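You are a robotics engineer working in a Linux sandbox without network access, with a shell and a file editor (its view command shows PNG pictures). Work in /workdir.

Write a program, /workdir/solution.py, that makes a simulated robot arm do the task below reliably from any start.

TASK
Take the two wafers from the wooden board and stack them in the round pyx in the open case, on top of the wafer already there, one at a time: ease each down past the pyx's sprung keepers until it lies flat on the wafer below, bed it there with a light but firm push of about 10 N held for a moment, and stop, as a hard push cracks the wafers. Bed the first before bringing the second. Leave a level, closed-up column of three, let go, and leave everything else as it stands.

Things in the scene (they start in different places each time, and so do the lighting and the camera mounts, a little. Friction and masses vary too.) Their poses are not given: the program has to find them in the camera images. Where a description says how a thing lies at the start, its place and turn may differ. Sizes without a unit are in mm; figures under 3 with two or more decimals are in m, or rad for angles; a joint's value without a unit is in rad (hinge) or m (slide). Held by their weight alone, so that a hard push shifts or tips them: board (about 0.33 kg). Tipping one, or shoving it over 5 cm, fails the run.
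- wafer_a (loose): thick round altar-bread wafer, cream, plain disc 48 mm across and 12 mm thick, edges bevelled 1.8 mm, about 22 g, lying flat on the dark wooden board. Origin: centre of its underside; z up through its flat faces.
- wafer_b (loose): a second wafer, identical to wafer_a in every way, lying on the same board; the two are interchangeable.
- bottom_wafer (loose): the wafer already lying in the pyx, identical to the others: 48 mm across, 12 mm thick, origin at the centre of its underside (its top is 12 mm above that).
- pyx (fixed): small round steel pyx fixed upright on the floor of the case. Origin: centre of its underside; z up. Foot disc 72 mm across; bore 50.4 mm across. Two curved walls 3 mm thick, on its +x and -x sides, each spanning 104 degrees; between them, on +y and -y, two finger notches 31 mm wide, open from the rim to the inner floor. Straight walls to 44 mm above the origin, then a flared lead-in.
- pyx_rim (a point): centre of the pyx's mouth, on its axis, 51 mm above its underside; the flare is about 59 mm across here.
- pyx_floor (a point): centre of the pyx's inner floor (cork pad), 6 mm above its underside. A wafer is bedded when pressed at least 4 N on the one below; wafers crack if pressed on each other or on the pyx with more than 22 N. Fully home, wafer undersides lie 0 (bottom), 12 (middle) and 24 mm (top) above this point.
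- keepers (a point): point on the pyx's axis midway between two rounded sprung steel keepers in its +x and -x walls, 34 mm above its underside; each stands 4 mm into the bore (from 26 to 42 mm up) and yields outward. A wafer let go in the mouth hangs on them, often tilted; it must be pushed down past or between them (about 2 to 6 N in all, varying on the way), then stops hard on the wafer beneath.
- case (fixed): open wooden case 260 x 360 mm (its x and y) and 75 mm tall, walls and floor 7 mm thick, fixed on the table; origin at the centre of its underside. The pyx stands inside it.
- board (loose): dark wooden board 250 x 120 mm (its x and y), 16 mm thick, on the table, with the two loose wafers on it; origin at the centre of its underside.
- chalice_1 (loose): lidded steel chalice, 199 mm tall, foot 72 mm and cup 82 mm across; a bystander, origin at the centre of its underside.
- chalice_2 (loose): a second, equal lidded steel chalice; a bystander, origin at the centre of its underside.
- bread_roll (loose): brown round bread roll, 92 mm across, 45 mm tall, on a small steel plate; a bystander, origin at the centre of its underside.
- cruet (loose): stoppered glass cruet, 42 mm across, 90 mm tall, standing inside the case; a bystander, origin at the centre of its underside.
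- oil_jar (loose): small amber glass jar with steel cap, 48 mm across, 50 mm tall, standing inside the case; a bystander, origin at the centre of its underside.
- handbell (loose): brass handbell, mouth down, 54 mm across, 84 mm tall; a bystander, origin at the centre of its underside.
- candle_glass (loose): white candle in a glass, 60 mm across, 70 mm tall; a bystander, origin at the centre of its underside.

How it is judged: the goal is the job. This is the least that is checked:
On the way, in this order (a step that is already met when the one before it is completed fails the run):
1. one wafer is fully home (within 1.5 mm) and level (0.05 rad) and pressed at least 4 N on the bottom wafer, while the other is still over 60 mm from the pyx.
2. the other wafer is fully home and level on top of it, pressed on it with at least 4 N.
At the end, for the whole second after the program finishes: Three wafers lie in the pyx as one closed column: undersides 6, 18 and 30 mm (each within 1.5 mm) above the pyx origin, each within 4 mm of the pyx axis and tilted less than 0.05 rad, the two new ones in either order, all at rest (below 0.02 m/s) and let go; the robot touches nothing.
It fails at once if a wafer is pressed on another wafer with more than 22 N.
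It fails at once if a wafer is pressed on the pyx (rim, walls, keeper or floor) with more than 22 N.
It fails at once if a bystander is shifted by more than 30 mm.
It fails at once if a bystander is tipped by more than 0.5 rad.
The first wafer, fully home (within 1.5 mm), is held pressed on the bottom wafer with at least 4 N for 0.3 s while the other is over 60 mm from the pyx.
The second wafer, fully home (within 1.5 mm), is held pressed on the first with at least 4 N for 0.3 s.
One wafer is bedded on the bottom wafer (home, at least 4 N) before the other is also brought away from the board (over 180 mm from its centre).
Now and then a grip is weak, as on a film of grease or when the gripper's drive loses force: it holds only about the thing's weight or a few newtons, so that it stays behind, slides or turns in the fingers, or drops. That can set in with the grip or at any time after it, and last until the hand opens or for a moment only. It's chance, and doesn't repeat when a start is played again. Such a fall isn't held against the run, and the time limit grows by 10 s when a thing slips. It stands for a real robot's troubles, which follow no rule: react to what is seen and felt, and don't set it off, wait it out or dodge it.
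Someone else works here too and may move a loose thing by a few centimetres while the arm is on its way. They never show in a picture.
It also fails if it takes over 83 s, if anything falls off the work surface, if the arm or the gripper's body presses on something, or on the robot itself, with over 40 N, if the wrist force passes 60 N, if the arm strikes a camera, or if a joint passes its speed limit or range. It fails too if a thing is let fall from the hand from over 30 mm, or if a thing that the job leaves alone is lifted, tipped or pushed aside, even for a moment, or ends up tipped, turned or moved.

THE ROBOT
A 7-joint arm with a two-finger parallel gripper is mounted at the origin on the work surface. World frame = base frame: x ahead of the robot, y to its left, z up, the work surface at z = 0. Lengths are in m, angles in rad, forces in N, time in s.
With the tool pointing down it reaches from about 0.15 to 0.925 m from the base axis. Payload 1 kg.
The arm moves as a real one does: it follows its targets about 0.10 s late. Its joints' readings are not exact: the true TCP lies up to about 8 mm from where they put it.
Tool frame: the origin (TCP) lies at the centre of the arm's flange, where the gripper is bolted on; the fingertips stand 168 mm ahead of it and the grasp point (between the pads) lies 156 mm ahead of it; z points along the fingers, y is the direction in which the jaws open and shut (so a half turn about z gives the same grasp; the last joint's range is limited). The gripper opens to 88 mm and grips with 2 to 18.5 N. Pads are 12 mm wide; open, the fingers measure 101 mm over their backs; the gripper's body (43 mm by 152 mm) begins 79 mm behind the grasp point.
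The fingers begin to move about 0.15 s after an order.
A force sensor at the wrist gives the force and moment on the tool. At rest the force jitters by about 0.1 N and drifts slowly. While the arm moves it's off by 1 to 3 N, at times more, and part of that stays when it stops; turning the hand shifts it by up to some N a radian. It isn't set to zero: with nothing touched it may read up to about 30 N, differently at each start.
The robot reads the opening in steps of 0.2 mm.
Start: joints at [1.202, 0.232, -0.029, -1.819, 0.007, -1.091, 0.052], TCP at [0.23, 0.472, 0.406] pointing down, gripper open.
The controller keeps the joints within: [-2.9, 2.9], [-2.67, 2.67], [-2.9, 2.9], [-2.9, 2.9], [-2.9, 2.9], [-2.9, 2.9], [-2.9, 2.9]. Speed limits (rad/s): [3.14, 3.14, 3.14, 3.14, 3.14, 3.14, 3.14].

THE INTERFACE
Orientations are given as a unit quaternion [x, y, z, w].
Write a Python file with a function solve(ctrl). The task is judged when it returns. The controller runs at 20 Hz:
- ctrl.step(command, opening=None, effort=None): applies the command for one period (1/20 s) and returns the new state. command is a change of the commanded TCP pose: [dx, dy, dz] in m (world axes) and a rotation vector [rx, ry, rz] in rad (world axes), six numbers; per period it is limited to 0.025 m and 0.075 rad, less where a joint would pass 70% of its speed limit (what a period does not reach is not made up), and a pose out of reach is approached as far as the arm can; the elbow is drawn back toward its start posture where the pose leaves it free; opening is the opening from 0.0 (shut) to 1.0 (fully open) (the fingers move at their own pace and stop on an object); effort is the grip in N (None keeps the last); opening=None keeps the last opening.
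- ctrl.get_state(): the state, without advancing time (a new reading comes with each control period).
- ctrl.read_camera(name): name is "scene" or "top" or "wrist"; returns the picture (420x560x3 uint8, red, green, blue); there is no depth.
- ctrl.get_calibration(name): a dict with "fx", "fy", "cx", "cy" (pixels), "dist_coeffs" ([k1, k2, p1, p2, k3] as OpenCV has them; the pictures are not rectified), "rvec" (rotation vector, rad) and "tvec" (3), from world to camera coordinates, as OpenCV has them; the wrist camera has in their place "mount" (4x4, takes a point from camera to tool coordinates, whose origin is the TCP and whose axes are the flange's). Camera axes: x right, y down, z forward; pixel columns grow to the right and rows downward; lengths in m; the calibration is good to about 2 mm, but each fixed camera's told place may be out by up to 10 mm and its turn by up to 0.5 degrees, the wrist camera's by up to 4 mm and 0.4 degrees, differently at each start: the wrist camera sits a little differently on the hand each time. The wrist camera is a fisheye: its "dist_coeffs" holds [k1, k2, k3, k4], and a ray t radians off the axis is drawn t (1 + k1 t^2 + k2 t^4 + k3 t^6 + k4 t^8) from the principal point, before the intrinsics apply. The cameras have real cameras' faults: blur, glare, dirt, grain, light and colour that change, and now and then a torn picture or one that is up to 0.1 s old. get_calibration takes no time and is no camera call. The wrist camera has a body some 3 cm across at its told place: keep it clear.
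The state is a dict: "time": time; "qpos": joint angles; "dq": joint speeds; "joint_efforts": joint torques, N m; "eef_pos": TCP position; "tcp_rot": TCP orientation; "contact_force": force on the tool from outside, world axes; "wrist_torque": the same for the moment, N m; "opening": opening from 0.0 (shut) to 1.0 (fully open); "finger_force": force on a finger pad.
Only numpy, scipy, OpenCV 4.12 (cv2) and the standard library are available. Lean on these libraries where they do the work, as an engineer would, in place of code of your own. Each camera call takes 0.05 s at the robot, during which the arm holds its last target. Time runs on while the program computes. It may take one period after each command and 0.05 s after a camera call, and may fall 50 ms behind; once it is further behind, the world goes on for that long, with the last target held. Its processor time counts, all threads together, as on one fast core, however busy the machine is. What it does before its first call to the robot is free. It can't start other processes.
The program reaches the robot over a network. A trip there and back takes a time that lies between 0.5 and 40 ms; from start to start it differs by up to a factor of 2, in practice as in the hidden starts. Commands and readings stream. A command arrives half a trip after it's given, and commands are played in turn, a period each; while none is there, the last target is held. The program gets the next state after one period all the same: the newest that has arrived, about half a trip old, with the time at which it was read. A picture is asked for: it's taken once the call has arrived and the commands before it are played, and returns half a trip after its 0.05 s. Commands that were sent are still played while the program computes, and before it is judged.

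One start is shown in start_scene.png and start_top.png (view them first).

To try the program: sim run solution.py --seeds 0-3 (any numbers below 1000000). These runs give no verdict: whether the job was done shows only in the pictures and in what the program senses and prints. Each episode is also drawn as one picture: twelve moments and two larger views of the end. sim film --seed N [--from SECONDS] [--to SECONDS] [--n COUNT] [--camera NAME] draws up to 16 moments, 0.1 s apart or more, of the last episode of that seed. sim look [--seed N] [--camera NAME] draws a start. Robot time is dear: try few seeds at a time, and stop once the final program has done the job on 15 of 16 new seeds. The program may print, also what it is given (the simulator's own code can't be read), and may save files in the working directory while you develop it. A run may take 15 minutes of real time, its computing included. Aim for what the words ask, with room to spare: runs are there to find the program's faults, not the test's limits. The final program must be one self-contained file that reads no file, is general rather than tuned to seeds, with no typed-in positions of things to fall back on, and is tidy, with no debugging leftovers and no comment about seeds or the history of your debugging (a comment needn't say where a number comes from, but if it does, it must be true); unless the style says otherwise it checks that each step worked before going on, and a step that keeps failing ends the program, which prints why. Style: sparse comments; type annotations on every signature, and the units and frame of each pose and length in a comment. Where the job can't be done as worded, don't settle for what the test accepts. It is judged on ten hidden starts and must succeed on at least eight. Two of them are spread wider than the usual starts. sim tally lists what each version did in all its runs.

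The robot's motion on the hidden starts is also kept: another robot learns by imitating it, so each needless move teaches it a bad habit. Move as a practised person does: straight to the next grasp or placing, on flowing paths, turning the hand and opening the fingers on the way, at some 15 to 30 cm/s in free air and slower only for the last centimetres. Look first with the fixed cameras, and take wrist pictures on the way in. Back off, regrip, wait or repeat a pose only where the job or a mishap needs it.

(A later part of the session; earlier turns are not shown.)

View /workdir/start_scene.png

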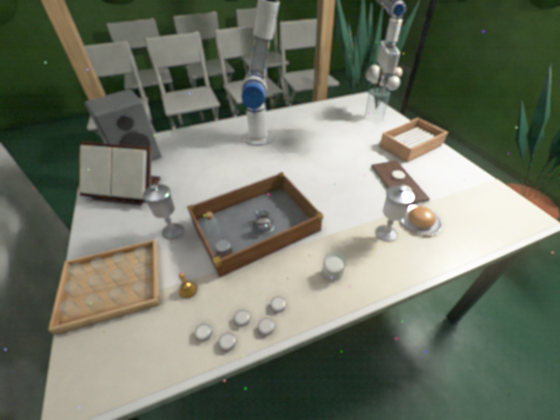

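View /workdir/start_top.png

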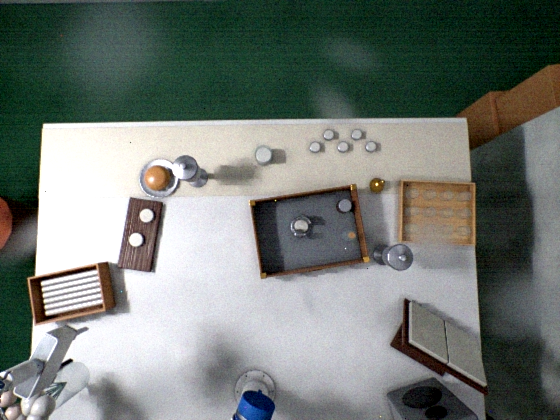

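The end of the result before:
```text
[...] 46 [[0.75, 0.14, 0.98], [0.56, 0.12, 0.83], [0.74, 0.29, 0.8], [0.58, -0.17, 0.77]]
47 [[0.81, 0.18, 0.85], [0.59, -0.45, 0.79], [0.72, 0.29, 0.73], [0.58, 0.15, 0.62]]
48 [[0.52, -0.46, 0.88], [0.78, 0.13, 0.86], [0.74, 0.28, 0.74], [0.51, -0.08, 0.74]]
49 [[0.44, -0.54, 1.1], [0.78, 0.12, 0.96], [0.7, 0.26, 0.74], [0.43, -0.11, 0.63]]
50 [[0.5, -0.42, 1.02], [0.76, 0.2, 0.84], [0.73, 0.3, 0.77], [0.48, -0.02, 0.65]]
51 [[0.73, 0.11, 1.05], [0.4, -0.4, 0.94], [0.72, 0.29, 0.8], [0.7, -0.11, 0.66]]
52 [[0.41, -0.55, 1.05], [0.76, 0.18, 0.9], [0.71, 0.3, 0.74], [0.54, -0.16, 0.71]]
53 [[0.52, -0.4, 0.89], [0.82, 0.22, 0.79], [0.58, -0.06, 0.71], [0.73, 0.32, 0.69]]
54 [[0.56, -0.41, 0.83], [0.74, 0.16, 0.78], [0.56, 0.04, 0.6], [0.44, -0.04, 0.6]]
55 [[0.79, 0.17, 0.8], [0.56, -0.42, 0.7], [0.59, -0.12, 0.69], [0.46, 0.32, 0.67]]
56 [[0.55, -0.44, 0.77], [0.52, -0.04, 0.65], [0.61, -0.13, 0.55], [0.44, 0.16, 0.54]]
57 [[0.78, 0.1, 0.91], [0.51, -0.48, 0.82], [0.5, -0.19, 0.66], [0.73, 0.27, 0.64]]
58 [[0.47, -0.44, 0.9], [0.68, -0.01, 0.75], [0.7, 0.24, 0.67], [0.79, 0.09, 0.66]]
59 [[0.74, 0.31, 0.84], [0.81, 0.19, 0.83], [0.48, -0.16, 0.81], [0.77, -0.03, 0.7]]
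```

```bash
cd /workdir; cat > solution.py <<'E'
"""Stack the two wafers from the board in the pyx and bed each with a light push.

Lengths are in m, angles in rad, forces in N. Places are in the world frame unless a comment
says otherwise. A hand pose is [x, y, z, yaw]: the point between the fingertips as the arm
reports it, with the tool pointing down and its x axis at yaw from the world's.
"""
from __future__ import annotations

from dataclasses import dataclass, field
from typing import Any

import cv2
import numpy as np
from scipy.ndimage import gaussian_filter1d, map_coordinates
from scipy.optimize import least_squares
from scipy.spatial.transform import Rotation

Array = np.ndarray

# Things: sizes in m, heights in m above the work surface.
WAFER_RADIUS, WAFER_THICKNESS = 0.024, 0.012
BOARD_SIZE, BOARD_TOP = np.array([0.25, 0.12]), 0.016
CASE_SIZE, CASE_TOP, CASE_FLOOR = np.array([0.26, 0.36]), 0.075, 0.007
PYX_FLOOR, PYX_RIM, PYX_RADIUS = CASE_FLOOR + 0.006, CASE_FLOOR + 0.051, 0.042
PYX_WALL = np.radians(52)  # half the angle that a wall spans
CHALICE_RADIUS, CHALICE_TOP = 0.041, 0.199

# Hand: lengths in m.
TIP = 0.168  # from the TCP to the fingertips
STROKE = 0.088
GAP_OPEN, GAP_RELEASE, GAP_EMPTY = 0.068, 0.060, 0.040
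GRIP_HEIGHT = 0.0035  # fingertips above the underside of a held wafer
GRIP_FORCE = 18.5
# Upright cylinders that cover the hand: x, y (tool frame), radius, underside above the tips.
HAND_SHAPE = np.array(
    [[0, y, 0.009, 0] for y in (-0.036, 0.036)]
    + [[0, y, 0.012, 0.04] for y in (-0.042, 0.042)]
    + [[0, y, 0.016, 0.075] for y in (-0.06, -0.04, 0.04, 0.06)]
    + [[0, y, 0.03, 0.091] for y in (-0.056, -0.028, 0, 0.028, 0.056)]
    + [[0.04, 0.005, 0.028, 0.128], [0.07, 0.01, 0.024, 0.128], [0, 0, 0.055, 0.15],
       [0, 0, WAFER_RADIUS, 0]])
# Outline of the open +y finger as the wrist camera sees it (m, tool frame); samples per side.
FINGER_OUTLINE = 1e-3 * np.array([[-4.5, 47, 120], [-4.5, 44.6, 120], [-4.5, 44.6, 167.5],
                                  [5, 45, 167.5], [6, 46, 168], [6, 50.3, 168], [6, 52.6, 128]])
FINGER_SAMPLES = (2, 10, 3, 0, 3, 6)

# Motion.
PERIOD = 0.05  # s
CRUISE = 0.28  # m/s
ACCELERATION, BRAKING = 1.0, 0.5  # m/s^2
POSE_METRIC = np.array([1, 1, 1, 0.22])  # a turn of 1 rad counts as 0.22 m
CARRY_HEIGHT, HIGH_CARRY = 0.098, 0.125  # m, fingertips above the work surface
PICTURE_AGE = 0.065  # s, from the exposure to the state that follows the picture
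BED_FORCE, BED_TIME = 10.0, 0.6  # N, s
TRIES = 4


class Failure(Exception):
    """A step keeps failing."""


class Dropped(Exception):
    """The wafer has left the fingers."""


def turn(angle: float) -> Array:
    return np.array([[np.cos(angle), -np.sin(angle)], [np.sin(angle), np.cos(angle)]])


def half_turn(angle: Any) -> Any:
    """The equal angle, for a thing that looks the same after a half turn, within +-pi/2."""
    return (angle + np.pi / 2) % np.pi - np.pi / 2


def grid(half: int, step: float) -> Array:
    """Offsets (m) of a square grid, shaped (row, column, xy)."""
    ticks = np.arange(-half, half + 1) * step
    return np.stack(np.meshgrid(ticks, ticks), -1)


def slopes(image: Array) -> tuple[Array, Array]:
    return cv2.Sobel(image, -1, 1, 0, scale=1 / 8), cv2.Sobel(image, -1, 0, 1, scale=1 / 8)


def peaks(score: Array, places: Array, count: int, apart: float) -> list[tuple[float, Array]]:
    """The best scores with their places (m), at least `apart` (m) from one another."""
    score, found = score.copy(), []
    for _ in range(count):
        best = np.unravel_index(score.argmax(), score.shape)
        found.append((float(score[best]), places[best]))
        score[np.linalg.norm(places - places[best], axis=-1) < apart] = -np.inf
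    return found


class View:
    """A picture with its camera; rotation and shift (m) take world to camera coordinates."""

    def __init__(self, image: Array, calibration: dict, rotation: Array, shift: Array) -> None:
        self.image, self.rotation, self.shift = image, rotation, shift
        self.grey = image.astype(np.float32).mean(2)
        self.tone = np.log(self.grey + 20)
        self.eye = -rotation.T @ shift  # m, world
        self.lens = cv2.fisheye if "mount" in calibration else cv2
        self.distortion = np.asarray(calibration["dist_coeffs"], float)
        self.matrix = np.array([[calibration["fx"], 0, calibration["cx"]],
                                [0, calibration["fy"], calibration["cy"]], [0, 0, 1]])

    def project(self, points: Array) -> Array:
        """Pixels of points (m, world)."""
        local = points.reshape(1, -1, 3) @ self.rotation.T + self.shift
        pixels = self.lens.projectPoints(local, np.zeros(3), np.zeros(3), self.matrix,
                                         self.distortion)[0]
        return pixels.reshape(*points.shape[:-1], 2)

    def plan(self, centre: Array, z: float, half: int, step: float, yaw: float = 0.0,
             layer: Array | None = None) -> Array:
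        """The picture laid on the level z (m) at centre + grid(half, step), turned by yaw."""
        axes = np.vstack([turn(yaw) * step, [0, 0]])
        corner = np.r_[centre, z] - axes @ [half, half]
        warp = np.column_stack([self.rotation @ axes, self.rotation @ corner + self.shift])
        maps = self.lens.initUndistortRectifyMap(
            self.matrix, self.distortion, np.linalg.inv(warp), np.eye(3),
            (2 * half + 1, 2 * half + 1), cv2.CV_32FC1)
        return cv2.remap(self.tone if layer is None else layer, *maps, cv2.INTER_LINEAR,
                         borderMode=cv2.BORDER_REPLICATE)


@dataclass
class Rectangle:
    centre: Array  # m, world
    yaw: float
    size: Array  # m, along its own x and y

    def depth(self, points: Array) -> Array:
        """How far (m) points lie inside; negative outside."""
        return (self.size / 2 - abs((points - self.centre) @ turn(self.yaw))).min(-1)

    def outline(self, count: int) -> Array:
        """Points (m, world) along the edge, `count` to a side."""
        corners = np.array([[1, 1], [-1, 1], [-1, -1], [1, -1]]) * self.size / 2
        points = np.linspace(corners, np.roll(corners, 1, 0), count, endpoint=False)
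        return self.centre + points.reshape(-1, 2) @ turn(self.yaw).T


def find_rectangle(view: View, size: Array, z: float) -> tuple[float, Rectangle]:
    """The dark rectangle of this size (m) at height z (m) within the arm's reach."""
    smooth = cv2.GaussianBlur(view.tone, (0, 0), 0.8)

    def search(centre: Array, half: int, step: float, yaws: Array) -> tuple[float, Rectangle]:
        found = []
        for yaw in yaws:
            gx, gy = (np.tanh(8 * g) for g in slopes(view.plan(centre, z, half, step, yaw, smooth)))
            for quarter, sides in enumerate((size, size[::-1])):
                a, b = np.round(sides / 2 / step).astype(int)
                ex, ey = cv2.blur(gx, (1, 2 * b - 1)), cv2.blur(gy, (2 * a - 1, 1))
                edges = np.array([-ex[b:-b, :-2 * a], ex[b:-b, 2 * a:],
                                  -ey[:-2 * b, a:-a], ey[2 * b:, a:-a]])
                _, score, _, cell = cv2.minMaxLoc(edges.mean(0) + edges.min(0))
                place = centre + turn(yaw) @ (np.add(cell, (a, b)) - half) * step
                found.append((score, Rectangle(place, half_turn(yaw + quarter * np.pi / 2), size)))
        return max(found, key=lambda item: item[0])

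    _, rough = search(np.array([0.45, 0.0]), 88, 0.0075, np.arange(0, np.pi / 2, 0.07))
    return search(rough.centre, int(size.max() / 0.008) + 6, 0.004,
                  rough.yaw + np.linspace(-0.06, 0.06, 9))


def disc_scores(view: View, centre: Array, z: float, half: int, step: float,
                radius: float) -> Array:
    """Contrast of a bright disc (m) at each cell of a plan, taken on its weaker sides."""
    plan, band = view.plan(centre, z, half, step), 0.007
    offsets = grid(int((radius + band) / step) + 1, step)
    beyond = np.linalg.norm(offsets, axis=-1) - radius
    bearing = np.arctan2(offsets[..., 1], offsets[..., 0])
    sectors = []
    for direction in np.arange(8) * np.pi / 4:
        sector = np.cos(bearing - direction) > np.cos(np.pi / 7)
        inner = sector & (beyond < -0.15 * band) & (beyond > -1.2 * band)
        outer = sector & (beyond > 0.15 * band) & (beyond < band)
        sectors.append(cv2.filter2D(plan, -1, inner / inner.sum() - outer / outer.sum()))
    return np.sort(sectors, axis=0)[:5].mean(0)


def ring_scores(view: View, centre: Array, z: float, half: int, step: float,
                radius: float) -> Array:
    """Share of a circle (m) that runs along edges, light or dark, at each cell of a plan."""
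    gx, gy = slopes(cv2.GaussianBlur(view.plan(centre, z, half, step), (0, 0), 0.7))
    norm = gx * gx + gy * gy + 0.02 ** 2
    offsets = grid(int(radius / step) + 3, step)
    ring = np.exp(-((np.linalg.norm(offsets, axis=-1) - radius) / (0.9 * step)) ** 2)
    double = 2 * np.arctan2(offsets[..., 1], offsets[..., 0])
    return (cv2.filter2D((gx * gx - gy * gy) / norm, -1, ring * np.cos(double))
            + cv2.filter2D(2 * gx * gy / norm, -1, ring * np.sin(double))) / ring.sum()


def find_discs(view: View, area: Rectangle, margin: float, z: float, radius: float,
               count: int) -> list[tuple[float, Array]]:
    """Bright discs at height z (m), at least `margin` (m) inside the area."""
    step = 0.002
    half = int(np.linalg.norm(area.size) / 2 / step) + 10
    places = area.centre + grid(half, step)
    score = disc_scores(view, area.centre, z, half, step, radius)
    return peaks(np.where(area.depth(places) > margin, score, -1), places, count, 0.04)


def find_chalices(views: list[View], taken: list[Rectangle]) -> list[Array]:
    """Likely places (m, world) of the chalices, from the circles of foot and cup."""
    centre, half, step = np.array([0.5, 0.0]), 150, 0.004
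    places, score = centre + grid(half, step), 0
    for view in views:
        rings = (ring_scores(view, centre, 0.165, half, step, CHALICE_RADIUS)
                 + ring_scores(view, centre, 0.004, half, step, 0.036))
        score = score + cv2.dilate(rings, np.ones((5, 5)))
    for area in taken:
        score[area.depth(places) > -0.02] = -1
    return [place for _, place in peaks(cv2.blur(score, (3, 3)), places, 2, 0.08)]


def mount_error(view: View) -> Array:
    """The wrist camera's true less its told place (m, tool frame); the view is in that frame."""
    gradient = slopes(cv2.GaussianBlur(view.tone, (0, 0), 0.6))
    best = np.zeros(3)
    for step, half in ((0.001, 4), (0.00025, 4)):
        ticks = np.arange(-half, half + 1) * step
        errors = best + np.stack(np.meshgrid(ticks, ticks, ticks[::2]), -1).reshape(-1, 3)
        score = -0.2 * ((errors * 1e3) ** 2).sum(1)
        for side in (1, -1):
            corners = view.project(FINGER_OUTLINE * [1, side, 1] - errors[:, None])
            for k, count in enumerate(FINGER_SAMPLES):
                along = corners[:, k + 1] - corners[:, k]
                share = np.arange(1, count + 1)[:, None] / (count + 1)
                u, v = np.moveaxis(corners[:, k, None] + share * along[:, None], -1, 0)
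                gx, gy = (map_coordinates(g, [v, u], order=1) for g in gradient)
                outward = side * (gx * along[:, 1:] - gy * along[:, :1])
                score += np.arcsinh(16 * outward / np.hypot(*along.T)[:, None]).sum(1)
        best = errors[score.argmax()]
    return best


def fit_wafer(view: View, guess: Array, top: float, reach: float,
              avoid: list[Array]) -> Array | None:
    """Centre (m, world) of the wafer within `reach` (m) of the guess; `top` is its height (m)."""
    z, step = top - 0.001, 0.002
    half = int((reach + 0.034) / step)
    places = guess + grid(half, step)
    away = np.linalg.norm(places - guess, axis=-1)
    score = disc_scores(view, guess, z, half, step, WAFER_RADIUS) * (1 - 3 * away)
    score[away > reach] = -1
    for other in avoid:
        score[np.linalg.norm(places - other, axis=-1) < 0.02] = -1
    contrast, centre = peaks(score, places, 1, 0)[0]
    if contrast < 0.1:
        return None
    bearings = np.arange(48) * np.pi / 24
    radii = np.arange(0.018, 0.030, 0.0002)
    rays = centre + np.c_[np.cos(bearings), np.sin(bearings)][:, None] * radii[:, None]
    pixels = view.project(np.dstack([rays, np.full(rays.shape[:2], z)]))
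    profiles = map_coordinates(view.grey, [pixels[..., 1], pixels[..., 0]], order=1)
    edge = rays[np.arange(48), gaussian_filter1d(profiles, 5, order=1).argmin(1)] * 1e3
    fit = least_squares(lambda c: np.linalg.norm(edge - c[:2], axis=1) - c[2],
                        np.r_[centre, WAFER_RADIUS] * 1e3, loss="cauchy", f_scale=0.4)
    is_round = np.median(abs(fit.fun)) < 0.9 and 21 < fit.x[2] < 27.5
    return fit.x[:2] * 1e-3 if is_round else None


def pyx_edges() -> tuple[Array, Array, Array, Array]:
    """Short edges of the pyx: middles and spans (m, pyx frame), weights, which are the wafer's."""
    def arc(radius: float, z: float, spread: float, count: int) -> Array:
        angles = np.linspace(-spread, spread, count + 1)
        return np.c_[radius * np.cos(angles), radius * np.sin(angles), np.full(count + 1, z)]

    lines = [(arc(23.3, 17.5, np.pi / 2, 16), 1.0), (arc(36.5, 3, np.pi / 2, 20), 1.0),
             (arc(32.7, 51, PYX_WALL, 12), 1.0),
             (np.linspace([41.5, -11, 36], [41.5, 11, 36], 6), 1.5),
             (np.linspace([21, -8, 34], [21, 8, 34], 4), 1.0)]
    for angle in (PYX_WALL, -PYX_WALL):
        for radii, heights in (([25.2] * 5 + [27.3, 29.5, 32.5], [12, 20, 28, 36, 44, 47.5, 51, 51]),
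                               ([28.2] * 5 + [30.3, 32.5], [12, 20, 28, 36, 44, 47.5, 51])):
            lines.append((np.c_[np.outer(radii, [np.cos(angle), np.sin(angle)]), heights], 1.0))
    middles = np.vstack([(line[1:] + line[:-1]) / 2 for line, _ in lines]) * 1e-3
    spans = np.vstack([np.diff(line, axis=0) for line, _ in lines]) * 1e-3
    weights = np.concatenate([np.full(len(line) - 1, weight) for line, weight in lines])
    on_wafer = np.arange(len(weights)) < len(lines[0][0]) - 1
    return (np.vstack([middles, middles * [-1, -1, 1]]), np.vstack([spans, spans * [-1, -1, 1]]),
            np.tile(weights, 2), np.tile(on_wafer, 2))


class PyxSight:
    """Matches the pyx's visible edges to one wrist picture."""

    MIDDLES, SPANS, WEIGHTS, ON_WAFER = pyx_edges()
    YAWS = np.arange(-12, 12) * np.pi / 24
    HALF, STEP, LEVEL = 80, 0.001, 0.033  # the plan: cells, m per cell, m above the pyx's base

    def __init__(self, view: View, clear: Array, guess: Array, base: float, reach: float) -> None:
        """`clear` masks the hand out; `base` is the height (m) of the pyx's underside."""
        self.origin, self.eye = guess, view.eye - np.r_[guess, base]
        area = (guess, base + self.LEVEL, self.HALF, self.STEP)
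        gx, gy = slopes(cv2.GaussianBlur(view.plan(*area), (0, 0), 0.7))
        size = np.hypot(gx, gy)
        local = cv2.GaussianBlur(size, (0, 0), 3) + 2 * np.median(size) + 0.003
        self.gradient = np.dstack([gx, gy]) * (view.plan(*area, layer=clear) / local)[..., None]
        rough = [self.match(guess, yaw, int(reach / 0.002), 0.002) for yaw in self.YAWS[::4]]
        self.centre = max(rough, key=lambda item: item[0])[1]  # m, world
        self.scores = np.array([self.match(self.centre, yaw, 3, 0.001)[0] for yaw in self.YAWS])

    def seen(self, eye: Array) -> Array:
        """Which edges the walls, keepers and wafer leave in sight of the eye (m, pyx frame)."""
        z, start = np.arange(0.009, 0.052, 0.003), self.MIDDLES[:, :, None]
        share = (z - start[:, 2]) / (eye[2] - start[:, 2])
        x, y = (abs(start[:, k] + share * (eye[k] - start[:, k])) for k in (0, 1))
        radius = np.hypot(x, y)
        wall = ((abs(radius - np.interp(z, [0.044, 0.051], [0.0267, 0.031])) < 0.0014)
                & (y < x * np.tan(PYX_WALL - 0.03)))
        keeper = (y < 0.009) & (abs(x - 0.031) < 0.009) & (abs(z - 0.034) < 0.003)
        wafer = (radius < 0.023) & (z < 0.017)
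        return ~((wall | keeper | wafer) & (z > start[:, 2] + 0.003)).any(1)

    def match(self, centre: Array, yaw: float, half: int, step: float) -> tuple[float, Array]:
        """Best score and centre (m, world) for this yaw over centre + grid(half, step)."""
        rotation, offset = np.eye(3), np.r_[centre - self.origin, 0]
        rotation[:2, :2] = turn(yaw)
        seen = self.seen((self.eye - offset) @ rotation)
        ends = (self.MIDDLES[seen] + np.multiply.outer([-0.5, 0.5], self.SPANS[seen]))
        ends = ends @ rotation.T + offset - self.eye
        scale = (self.LEVEL - self.eye[2]) / ends[..., 2:] / self.STEP
        cells = ends[..., :2] * scale + self.eye[:2] / self.STEP + self.HALF
        dx, dy = (cells[1] - cells[0]).T.astype(np.float32)
        shifts = grid(half, step).reshape(-1, 1, 2)
        samples = (cells.mean(0) + shifts * scale.mean(0)).astype(np.float32)
        gx, gy = cv2.split(cv2.remap(self.gradient, samples, None, cv2.INTER_LINEAR))
        across = gy * dx - gx * dy
        match = np.where(self.ON_WAFER[seen], across, abs(across)) - abs(gx * dx + gy * dy)
        score = match @ self.WEIGHTS[seen]
        return float(score.max()), centre + shifts[score.argmax(), 0]


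def clearance(poses: Array, obstacles: Array) -> float:
    """Least gap (m) from the hand at these poses to cylinders [x, y, radius, top] (m, world)."""
    cos, sin = np.cos(poses[:, 3:]), np.sin(poses[:, 3:])
    x = poses[:, :1] + cos * HAND_SHAPE[:, 0] + sin * HAND_SHAPE[:, 1]
    y = poses[:, 1:2] + sin * HAND_SHAPE[:, 0] - cos * HAND_SHAPE[:, 1]
    beside = (np.hypot(x[..., None] - obstacles[:, 0], y[..., None] - obstacles[:, 1])
              - HAND_SHAPE[:, 2:3] - obstacles[:, 2])
    above = (poses[:, 2:3] + HAND_SHAPE[:, 3])[..., None] - obstacles[:, 3]
    return float(np.maximum(beside, 2 * above).min())


class Arm:
    """Smooth motion of the downward-pointing hand, its force sense and its cameras."""

    def __init__(self, ctrl: Any) -> None:
        self.ctrl = ctrl
        self.state = ctrl.get_state()
        self.history = [self.state]
        self.rotation = Rotation.from_quat(self.state["tcp_rot"])
        heading = self.rotation.apply([1, 0, 0])
        self.target = np.r_[self.place, np.arctan2(heading[1], heading[0])]  # hand pose
        self.velocity = np.zeros(4)
        self.gap = STROKE  # m, ordered opening
        self.holding = False
        self.force_zero = np.zeros(3)
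        self.mount_error = np.zeros(3)  # m, tool frame

    @property
    def place(self) -> Array:
        """Measured place (m, world) of the fingertips."""
        return np.asarray(self.state["eef_pos"]) - [0, 0, TIP]

    @property
    def force(self) -> Array:
        return np.asarray(self.state["contact_force"]) - self.force_zero

    @property
    def opening(self) -> float:
        """Measured gap (m) between the pads."""
        return self.state["opening"] * STROKE

    def zero_force(self) -> None:
        self.force_zero = np.median([s["contact_force"] for s in self.history[-3:]], axis=0)

    def step(self, velocity: Array) -> None:
        """Move the hand pose for one period at this velocity (m/s and rad/s, world)."""
        self.velocity = velocity
        self.target = self.target + velocity * PERIOD
        rotation = Rotation.from_euler("xz", [np.pi, self.target[3]])
        command = np.r_[velocity[:3] * PERIOD, (rotation * self.rotation.inv()).as_rotvec()]
        self.rotation = rotation
        self.state = self.ctrl.step(command, self.gap / STROKE, GRIP_FORCE)
        self.history.append(self.state)
        if self.holding and self.opening < GAP_EMPTY:
            self.holding = False
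            raise Dropped

    def rest(self, seconds: float) -> None:
        for _ in range(round(seconds / PERIOD)):
            self.step(np.zeros(4))

    def glide(self, goal: Array, until: float = 0.0, speed: float = CRUISE) -> None:
        """Head for a hand pose; return, still moving, once it is within `until` (m)."""
        while True:
            way = (goal - self.target) * POSE_METRIC
            distance = np.linalg.norm(way)
            if distance <= max(until, 2e-4):
                return
            pace = min(speed, np.sqrt(2 * BRAKING * distance), distance / (1.5 * PERIOD))
            change = way / distance * pace - self.velocity * POSE_METRIC
            change *= min(1, ACCELERATION * PERIOD / max(np.linalg.norm(change), 1e-9))
            self.step(self.velocity + change / POSE_METRIC)

    def brake(self) -> None:
        while (pace := np.linalg.norm(self.velocity * POSE_METRIC)) > 1e-9:
            self.step(self.velocity * max(0, 1 - ACCELERATION * PERIOD / pace))

    def fixed_view(self, name: str) -> View:
        calibration = self.ctrl.get_calibration(name)
        rotation = Rotation.from_rotvec(calibration["rvec"]).as_matrix()
        return View(self.ctrl.read_camera(name), calibration, rotation,
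                    np.asarray(calibration["tvec"], float))

    def mounted_view(self, image: Array, tcp: Array, axes: Array) -> View:
        """A wrist picture taken with the TCP at this place (m) and with these axes."""
        calibration = self.ctrl.get_calibration("wrist")
        mount = np.asarray(calibration["mount"])
        rotation = (axes @ mount[:3, :3]).T
        eye = tcp + axes @ (mount[:3, 3] + self.mount_error)
        return View(image, calibration, rotation, -rotation @ eye)

    def wrist_view(self) -> View:
        image = self.ctrl.read_camera("wrist")
        self.state = self.ctrl.get_state()
        self.history.append(self.state)
        recent = self.history[-6:]
        times = [s["time"] for s in recent]
        shares = np.array([np.interp(times[-1] - PICTURE_AGE, times, row)
                           for row in np.eye(len(recent))])
        axes = Rotation.from_quat([s["tcp_rot"] for s in recent]).mean(shares).as_matrix()
        return self.mounted_view(image, shares @ [s["eef_pos"] for s in recent], axes)

    def hand_mask(self, view: View) -> Array:
        """0 where the hand and a held wafer fill the wrist picture, 1 elsewhere."""
        angles = np.linspace(0, 2 * np.pi, 16)
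        outline = [[0.028 * np.cos(a), 0.028 * np.sin(a), z] for a in angles for z in (0.16, 0.17)]
        outline += [[0.01, y, z] for y in (-0.035, 0.035) for z in (0.07, TIP)]
        pixels = self.mounted_view(view.image, np.zeros(3), np.eye(3)).project(np.array(outline))
        return cv2.fillConvexPoly(np.ones_like(view.grey), cv2.convexHull(np.int32(pixels)), 0)


@dataclass
class Wafer:
    centre: Array  # m, world
    floor: float = BOARD_TOP  # m, height of what it lies on
    offset: Array = field(default_factory=lambda: np.zeros(2))  # m, off the tool axis when held


class Job:
    def __init__(self, ctrl: Any) -> None:
        self.arm = Arm(ctrl)
        self.z_error = 0.003  # m, reported less true height of the fingertips, until it is felt
        self.touched: Array | None = None  # m, world: where z_error was felt
        self.pyx_known = False
        self.survey()

    def survey(self) -> None:
        arm = self.arm
        for _ in range(TRIES):
            self.first_top = top = arm.fixed_view("top")
            board_score, self.board = find_rectangle(top, BOARD_SIZE, BOARD_TOP)
            case_score, self.case = find_rectangle(top, CASE_SIZE, CASE_TOP)
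            wafers = find_discs(top, self.board, 0.01, BOARD_TOP + 0.011, 0.0235, 2)
            pyx = find_discs(top, self.case, 0.068, PYX_FLOOR + 0.012, 0.022, 1)[0]
            if min(board_score, case_score) > 0.4 and wafers[1][0] > 0.1 and pyx[0] > 0.04:
                break
        else:
            raise Failure("the board, its two wafers and the pyx were not all seen")
        self.pyx, self.pyx_yaw = pyx[1], self.case.yaw  # m, world
        self.wafers = sorted((Wafer(place) for _, place in wafers),
                             key=lambda wafer: np.linalg.norm(wafer.centre - arm.place[:2]))
        self.chalices = find_chalices([top, arm.fixed_view("scene")], [self.board, self.case])
        image = arm.ctrl.read_camera("wrist")
        arm.mount_error = mount_error(arm.mounted_view(image, np.zeros(3), np.eye(3)))

    def pose(self, place: Array, height: float, yaw: float) -> Array:
        """Hand pose that puts the fingertips at this place and true height (m, world)."""
        return np.r_[place, height + self.z_error, yaw]

    def obstacles(self) -> Array:
        """Cylinders [x, y, radius, top] (m, world); tall ones are padded for doubt."""
        rows = [[*place, CHALICE_RADIUS + 0.02, CHALICE_TOP] for place in self.chalices]
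        rows += [[*place, 0.004, CASE_TOP] for place in self.case.outline(20)]
        rows += [[*wafer.centre, WAFER_RADIUS, wafer.floor + WAFER_THICKNESS]
                 for wafer in self.wafers[1:]]
        return np.array(rows + [[*self.pyx, PYX_RADIUS, PYX_RIM]]) + [0, 0, 0, self.z_error]

    def grasp_yaw(self, wafer: Wafer) -> float:
        """The yaw nearest the pyx's that leaves room around the hand."""
        obstacles = self.obstacles()

        def cost(yaw: float) -> float:
            room = clearance(self.pose(wafer.centre, wafer.floor, yaw)[None], obstacles)
            fingers = wafer.centre + np.outer([-0.04, 0.04], turn(yaw)[:, 1])
            overhang = max(0, -self.board.depth(fingers).min()) * (wafer.floor == BOARD_TOP)
            return (abs(yaw - self.pyx_yaw) + 0.2 * abs(yaw - self.arm.target[3])
                    + 150 * max(0, 0.018 - room) + 30 * overhang)

        return min(self.pyx_yaw + np.linspace(-1.6, 1.6, 33), key=cost)

    def travel(self, goal: Array, until: float) -> None:
        """Rise and cross toward a hand pose, higher or on a bow if a chalice is in the way."""
        arm, obstacles = self.arm, self.obstacles()
        start, routes = arm.target, []
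        middle = (start + goal) / 2
        inward = -middle[:2] / np.linalg.norm(middle[:2])
        for height in (CARRY_HEIGHT, HIGH_CARRY):
            for bow in (0, 0.05, 0.1, 0.15):
                z = height + self.z_error
                route = [np.r_[start[:2], max(z, start[2]), start[3]],
                         np.r_[middle[:2] + bow * inward, max(z, middle[2]), middle[3]], goal]
                poses = np.vstack([np.linspace(a, b, 6) for a, b in zip(route, route[1:])])
                room = clearance(poses, obstacles[:len(self.chalices)])
                routes.append((height + bow + 10 * max(0, 0.02 - room), route))
        above, via, _ = min(routes, key=lambda item: item[0])[1]
        near_wall = abs(self.case.depth(start[:2])) < 0.11
        arm.glide(above, 0.02 if near_wall else 0.04)
        arm.glide(via, max(0.05, until - np.linalg.norm((goal - via) * POSE_METRIC)))
        arm.glide(goal, until)

    def sight_wafer(self, wafer: Wafer, reach: float) -> bool:
        """Correct the wafer's place from a wrist picture, looking within `reach` (m)."""
        top = wafer.floor + WAFER_THICKNESS + self.z_error
        for _ in range(2):
            found = fit_wafer(self.arm.wrist_view(), wafer.centre, top, reach,
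                              [other.centre for other in self.wafers[1:]])
            if found is not None:
                wafer.centre = found
                return True
        return False

    def feel_floor(self, wafer: Wafer) -> bool:
        """Touch down beside the wafer to learn the arm's error in height."""
        arm = self.arm
        for count in range(40):
            drift = np.clip(4 * (wafer.centre - arm.target[:2]), -0.01, 0.01)
            arm.step(np.r_[drift, -0.018, 0])
            if count == 2:
                arm.zero_force()
            if count > 2 and arm.force[2] > 3:
                self.z_error, self.touched = arm.place[2] - wafer.floor, wafer.centre
                return True
        return False

    def pick(self, wafer: Wafer) -> bool:
        arm = self.arm
        yaw = self.grasp_yaw(wafer)
        arm.gap = GAP_OPEN
        if np.linalg.norm(wafer.centre - arm.target[:2]) > 0.04:
            self.travel(self.pose(wafer.centre, CARRY_HEIGHT, yaw), 0.06)
            if self.sight_wafer(wafer, 0.07):
                yaw = self.grasp_yaw(wafer)
            arm.glide(self.pose(wafer.centre, CARRY_HEIGHT - 0.01, yaw), 0.03)
        for _ in range(TRIES):
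            aim = wafer.centre
            arm.glide(self.pose(aim, wafer.floor + 0.024, yaw), 0.012, 0.15)
            if not self.sight_wafer(wafer, 0.07):
                return False
            if np.linalg.norm(wafer.centre - aim) < 0.015:
                break
            yaw = self.grasp_yaw(wafer)
        arm.glide(self.pose(wafer.centre, wafer.floor + 0.02, yaw), 0.004, 0.08)
        if self.touched is None or np.linalg.norm(wafer.centre - self.touched) > 0.2:
            arm.glide(self.pose(wafer.centre, wafer.floor + 0.009, yaw), 0.002, 0.06)
            if not self.feel_floor(wafer):
                return False
            arm.step(np.r_[0, 0, (arm.place[2] + GRIP_HEIGHT - arm.target[2]) / PERIOD, 0])
            arm.velocity = np.zeros(4)
        arm.glide(self.pose(wafer.centre, wafer.floor + GRIP_HEIGHT, yaw), 0, 0.06)
        arm.gap = 0.0
        for _ in range(20):
            arm.rest(PERIOD)
            gaps = [state["opening"] * STROKE for state in arm.history[-2:]]
            if max(gaps) < 2 * WAFER_RADIUS + 0.002 and np.ptp(gaps) < 0.001:
                break
        if abs(arm.opening - 2 * WAFER_RADIUS) > 0.004:
            return False
        wafer.centre = arm.place[:2]
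        self.sight_wafer(wafer, 0.008)
        wafer.offset = (wafer.centre - arm.place[:2]) @ turn(yaw)
        arm.holding = True
        return True

    def sight_pyx(self) -> None:
        """Sweep in with the wrist camera passing over the pyx, and fit its place and turn."""
        arm = self.arm
        lookout = self.pose(self.pyx - turn(self.pyx_yaw) @ [0.055, 0], CARRY_HEIGHT - 0.008,
                            self.pyx_yaw)
        self.travel(lookout, 0.06)
        sights, guess = [], self.pyx
        for until, speed in ((0.06, CRUISE), (0.02, 0.14), (0.002, 0.08)):
            arm.glide(lookout, until, speed)
            view = arm.wrist_view()
            sights.append(PyxSight(view, arm.hand_mask(view), guess, CASE_FLOOR + self.z_error,
                                   0.012 if sights else 0.026))
            guess = sights[-1].centre
        scores = sum(sight.scores for sight in sights)
        yaw = PyxSight.YAWS[scores.argmax()]
        self.pyx = sights[-1].match(guess, yaw, 6, 0.0004)[1]
        self.pyx_yaw = self.case.yaw + half_turn(yaw - self.case.yaw)

    def carry(self, wafer: Wafer) -> None:
        """Bring the held wafer over the pyx's mouth, with the fingers over the notches."""
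        arm = self.arm
        if not self.pyx_known:
            self.sight_pyx()
        place = self.pyx - turn(self.pyx_yaw) @ wafer.offset
        if self.pyx_known:
            self.travel(self.pose(place, CARRY_HEIGHT - 0.005, self.pyx_yaw), 0.03)
        else:
            arm.glide(self.pose(place, PYX_RIM + 0.02, self.pyx_yaw), 0.012)
        arm.glide(self.pose(place, PYX_RIM + GRIP_HEIGHT + 0.005, self.pyx_yaw), 0, 0.1)

    def push(self, seat: float, overrun: float) -> float | None:
        """Sink the fingertips toward the height `seat` (m), yielding sideways, and bed what stops
        them. Returns how far (m) above the seat that was; None if they sank `overrun` below it."""
        arm = self.arm
        arm.rest(0.1)
        arm.zero_force()
        held = 0.0
        for _ in range(round(8 / PERIOD)):
            force, above = arm.force, arm.place[2] - self.z_error - seat
            if above < -overrun:
                return None
            side = np.linalg.norm(force[:2])
            give = force[:2] * min(0.0015 * max(0, side - 1.5), 0.01) / max(side, 1e-6)
            if force[2] > 0.7 * BED_FORCE:
                sink = 0.0006 * (BED_FORCE - force[2])
            else:
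                # The target's lead on the hand bounds the force of any sudden stop.
                lead = arm.place[2] - arm.target[2]
                sink = np.clip((0.003 - lead) / PERIOD, 0.003, 0.025 if above > 0.005 else 0.008)
            arm.step(np.r_[give, -sink, 0])
            still = abs(arm.state["eef_pos"][2] - arm.history[-5]["eef_pos"][2]) < 0.0004
            held = held + PERIOD if still and force[2] > 0.8 * BED_FORCE else 0.0
            if held >= BED_TIME:
                break
        arm.step(np.r_[0, 0, (arm.place[2] - arm.target[2]) / PERIOD, 0])
        arm.velocity = np.zeros(4)
        return above

    def let_go(self) -> None:
        arm = self.arm
        arm.holding, arm.gap = False, GAP_RELEASE
        for _ in range(20):
            arm.rest(PERIOD)
            if arm.opening > 2 * WAFER_RADIUS + 0.004:
                return
        raise Failure("the fingers do not open")

    def stack(self, level: int) -> None:
        wafer = self.wafers[0]
        seat = PYX_FLOOR + level * WAFER_THICKNESS
        if not self.pick(wafer):
            raise Failure("pick")
        self.carry(wafer)
        above = self.push(seat + GRIP_HEIGHT, 0.004)
        print("above", above, "dz", self.z_error, "moved", self.arm.place[:2] + turn(self.pyx_yaw) @ wafer.offset - self.pyx, "offset", wafer.offset)
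        if above is None or above > 0.005:
            raise Failure("push")
        self.pyx = self.arm.place[:2] + turn(self.pyx_yaw) @ wafer.offset
        self.pyx_known = True
        self.let_go()
        self.wafers.pop(0)

    def run(self) -> None:
        for level in (1, 2):
            self.stack(level)
        self.arm.glide(self.pose(self.arm.target[:2], CARRY_HEIGHT, self.pyx_yaw))


def solve(ctrl: Any) -> None:
    try:
        Job(ctrl).run()
    except Failure as failure:
        print(f"Stopped: {failure}")
E
cat > harness.py <<'E'

# ---------------- development harness ----------------
import pickle, os, time, traceback
_solve = solve
_jobs = []
_init = Job.__init__
def _i(self, ctrl):
    _jobs.append(self); _init(self, ctrl)
Job.__init__ = _i
class Spy:
    def __init__(s, c):
        s.c = c; s.log = []; s.pics = []; s.ev = []; s.phase = ''; s.fault = {}
    def get_state(s): return s.c.get_state()
    def get_calibration(s, n): return s.c.get_calibration(n)
    def step(s, cmd, o=None, e=None):
        j = _jobs[-1]
        o, e = FAULT(s, j, o, e)
        st = s.c.step(cmd, o, e); s.log.append((j.arm.target.copy(), st, s.phase, j.arm.force_zero)); return st
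    def read_camera(s, n):
        a = s.c.get_state(); im = s.c.read_camera(n); j = _jobs[-1]
        s.pics.append(dict(n=n, im=im, s0=a, s1=s.c.get_state(), hist=list(j.arm.history[-5:]), phase=s.phase, dz=j.z_error, pyx=getattr(j, 'pyx', None), w=[(w.centre.copy(), w.floor) for w in getattr(j, 'wafers', [])]))
        return im
def FAULT(s, j, o, e): return o, e
def solve(ctrl):
    spy = Spy(ctrl)
    def wrap(name):
        f = getattr(Job, name); f = getattr(f, 'orig', f)
        def g(self, *a, **k):
            old = spy.phase; spy.phase = name; t0 = ctrl.get_state()['time']; r = 'EXC'
            try:
                r = f(self, *a, **k); return r
            finally:
                spy.phase = old
                spy.ev.append(dict(name=name, t0=t0, t1=ctrl.get_state()['time'], r=r, pyx=self.pyx.copy(), yaw=self.pyx_yaw, place=self.arm.place, dz=self.z_error, off=self.wafers[0].offset if self.wafers else None))
        g.orig = f; setattr(Job, name, g)
    for n in ('pick', 'sight_pyx', 'carry', 'push', 'let_go', 'feel_floor', 'find_dropped', 'press_home', 'set_down'):
        if hasattr(Job, n): wrap(n)
    try: _solve(spy)
    except Exception: print(traceback.format_exc())
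    j = _jobs[-1]
    print(' '.join('%s@%.1f%s' % (e['name'], e['t1'], '' if e['r'] is None and e['name'] != 'push' else '=%s' % (round(e['r'] * 1e3, 1) if isinstance(e['r'], float) else e['r'])) for e in spy.ev if e['name'] not in ('let_go', 'feel_floor')))
    key = '%.3f_%.3f' % tuple(j.case.centre); print('log', key)
    os.makedirs('logs', exist_ok=True)
    pickle.dump(dict(log=spy.log, pics=spy.pics, ev=spy.ev, cal={n: ctrl.get_calibration(n) for n in ('top', 'scene', 'wrist')}, mount=j.arm.mount_error, case=(j.case.centre, j.case.yaw), board=(j.board.centre, j.board.yaw), chal=j.chalices), open('logs/%s%s.pkl' % (key, TAG), 'wb'))
TAG = ''
E
cat > run.sh <<'E'
cat solution.py harness.py $2 > dev.py; sim run dev.py --seeds $1
E
bash run.sh 0-3
```

```text
seed 0: ran (21.55 s, 0.44 s of it while the program computed)
  peaks (forces smoothed over 0.04 s; joint_speed as a share of its limit): {'wrist_N': 13.82, 'joint_speed': 0.2}
  printed:
    above 0.0017996125231576725 dz 0.003441947043242341 moved [-0.00032332  0.00057267] offset [0.00065629 0.00080406]
    above 0.0013860734583715367 dz 0.003441947043242341 moved [-0.00029168  0.00027214] offset [1.69744798e-05 1.19582564e-03]
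    pick@4.4=True sight_pyx@6.7 carry@7.4 push@11.1=1.8 pick@14.4=True carry@16.4 push@19.4=1.4
    log 0.611_-0.209
seed 1: ran (21.87 s, 0.26 s of it while the program computed)
  peaks (forces smoothed over 0.04 s; joint_speed as a share of its limit): {'wrist_N': 15.74, 'joint_speed': 0.19}
  printed:
    above -0.0020838011375467376 dz 0.0050345914727929625 moved [-0.00017468  0.00022942] offset [0.00085658 0.00010286]
    above -0.0015377018843151374 dz 0.0050345914727929625 moved [0.00022834 0.00020191] offset [ 0.00043018 -0.00038162]
    pick@3.9=True sight_pyx@6.2 carry@7.0 push@11.0=-2.1 pick@14.5=True carry@16.7 push@19.8=-1.5
    log 0.449_-0.038
seed 2: ran (21.02 s, 0.23 s of it while the program computed)
  peaks (forces smoothed over 0.04 s; joint_speed as a share of its limit): {'wrist_N': 16.19, 'joint_speed': 0.28}
  printed:
    above -0.0006906203683910324 dz 0.00398144657525136 moved [-0.0003911   0.00024804] offset [0.00068385 0.00073066]
    above -0.0026550744476571825 dz 0.00398144657525136 moved [ 1.31146867e-05 -6.06964415e-05] offset [0.00039338 0.00028122]
    pick@4.2=True sight_pyx@6.1 carry@7.0 push@10.7=-0.7 pick@13.8=True carry@15.6 push@18.9=-2.7
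    log 0.445_-0.119
seed 3: ran (21.99 s, 0.41 s of it while the program computed)
  peaks (forces smoothed over 0.04 s; joint_speed as a share of its limit): {'wrist_N': 14.08, 'joint_speed': 0.3}
  printed:
    above 0.0006838918092090633 dz 0.003936414225425719 moved [-0.0001939   0.00036789] offset [0.00077159 0.00058103]
    above 0.0006056600825541519 dz 0.003936414225425719 moved [-0.00021232  0.0003272 ] offset [0.00036005 0.00063639]
    pick@4.2=True sight_pyx@6.7 carry@7.5 push@11.2=0.7 pick@14.7=True carry@16.9 push@19.9=0.6
    log 0.598_-0.227
seed 0 drawn, picture: /workdir/pics/film_10_0.png
seed 1 drawn, picture: /workdir/pics/film_10_1.png
seed 2 drawn, picture: /workdir/pics/film_10_2.png
seed 3 drawn, picture: /workdir/pics/film_10_3.png
4 run
```

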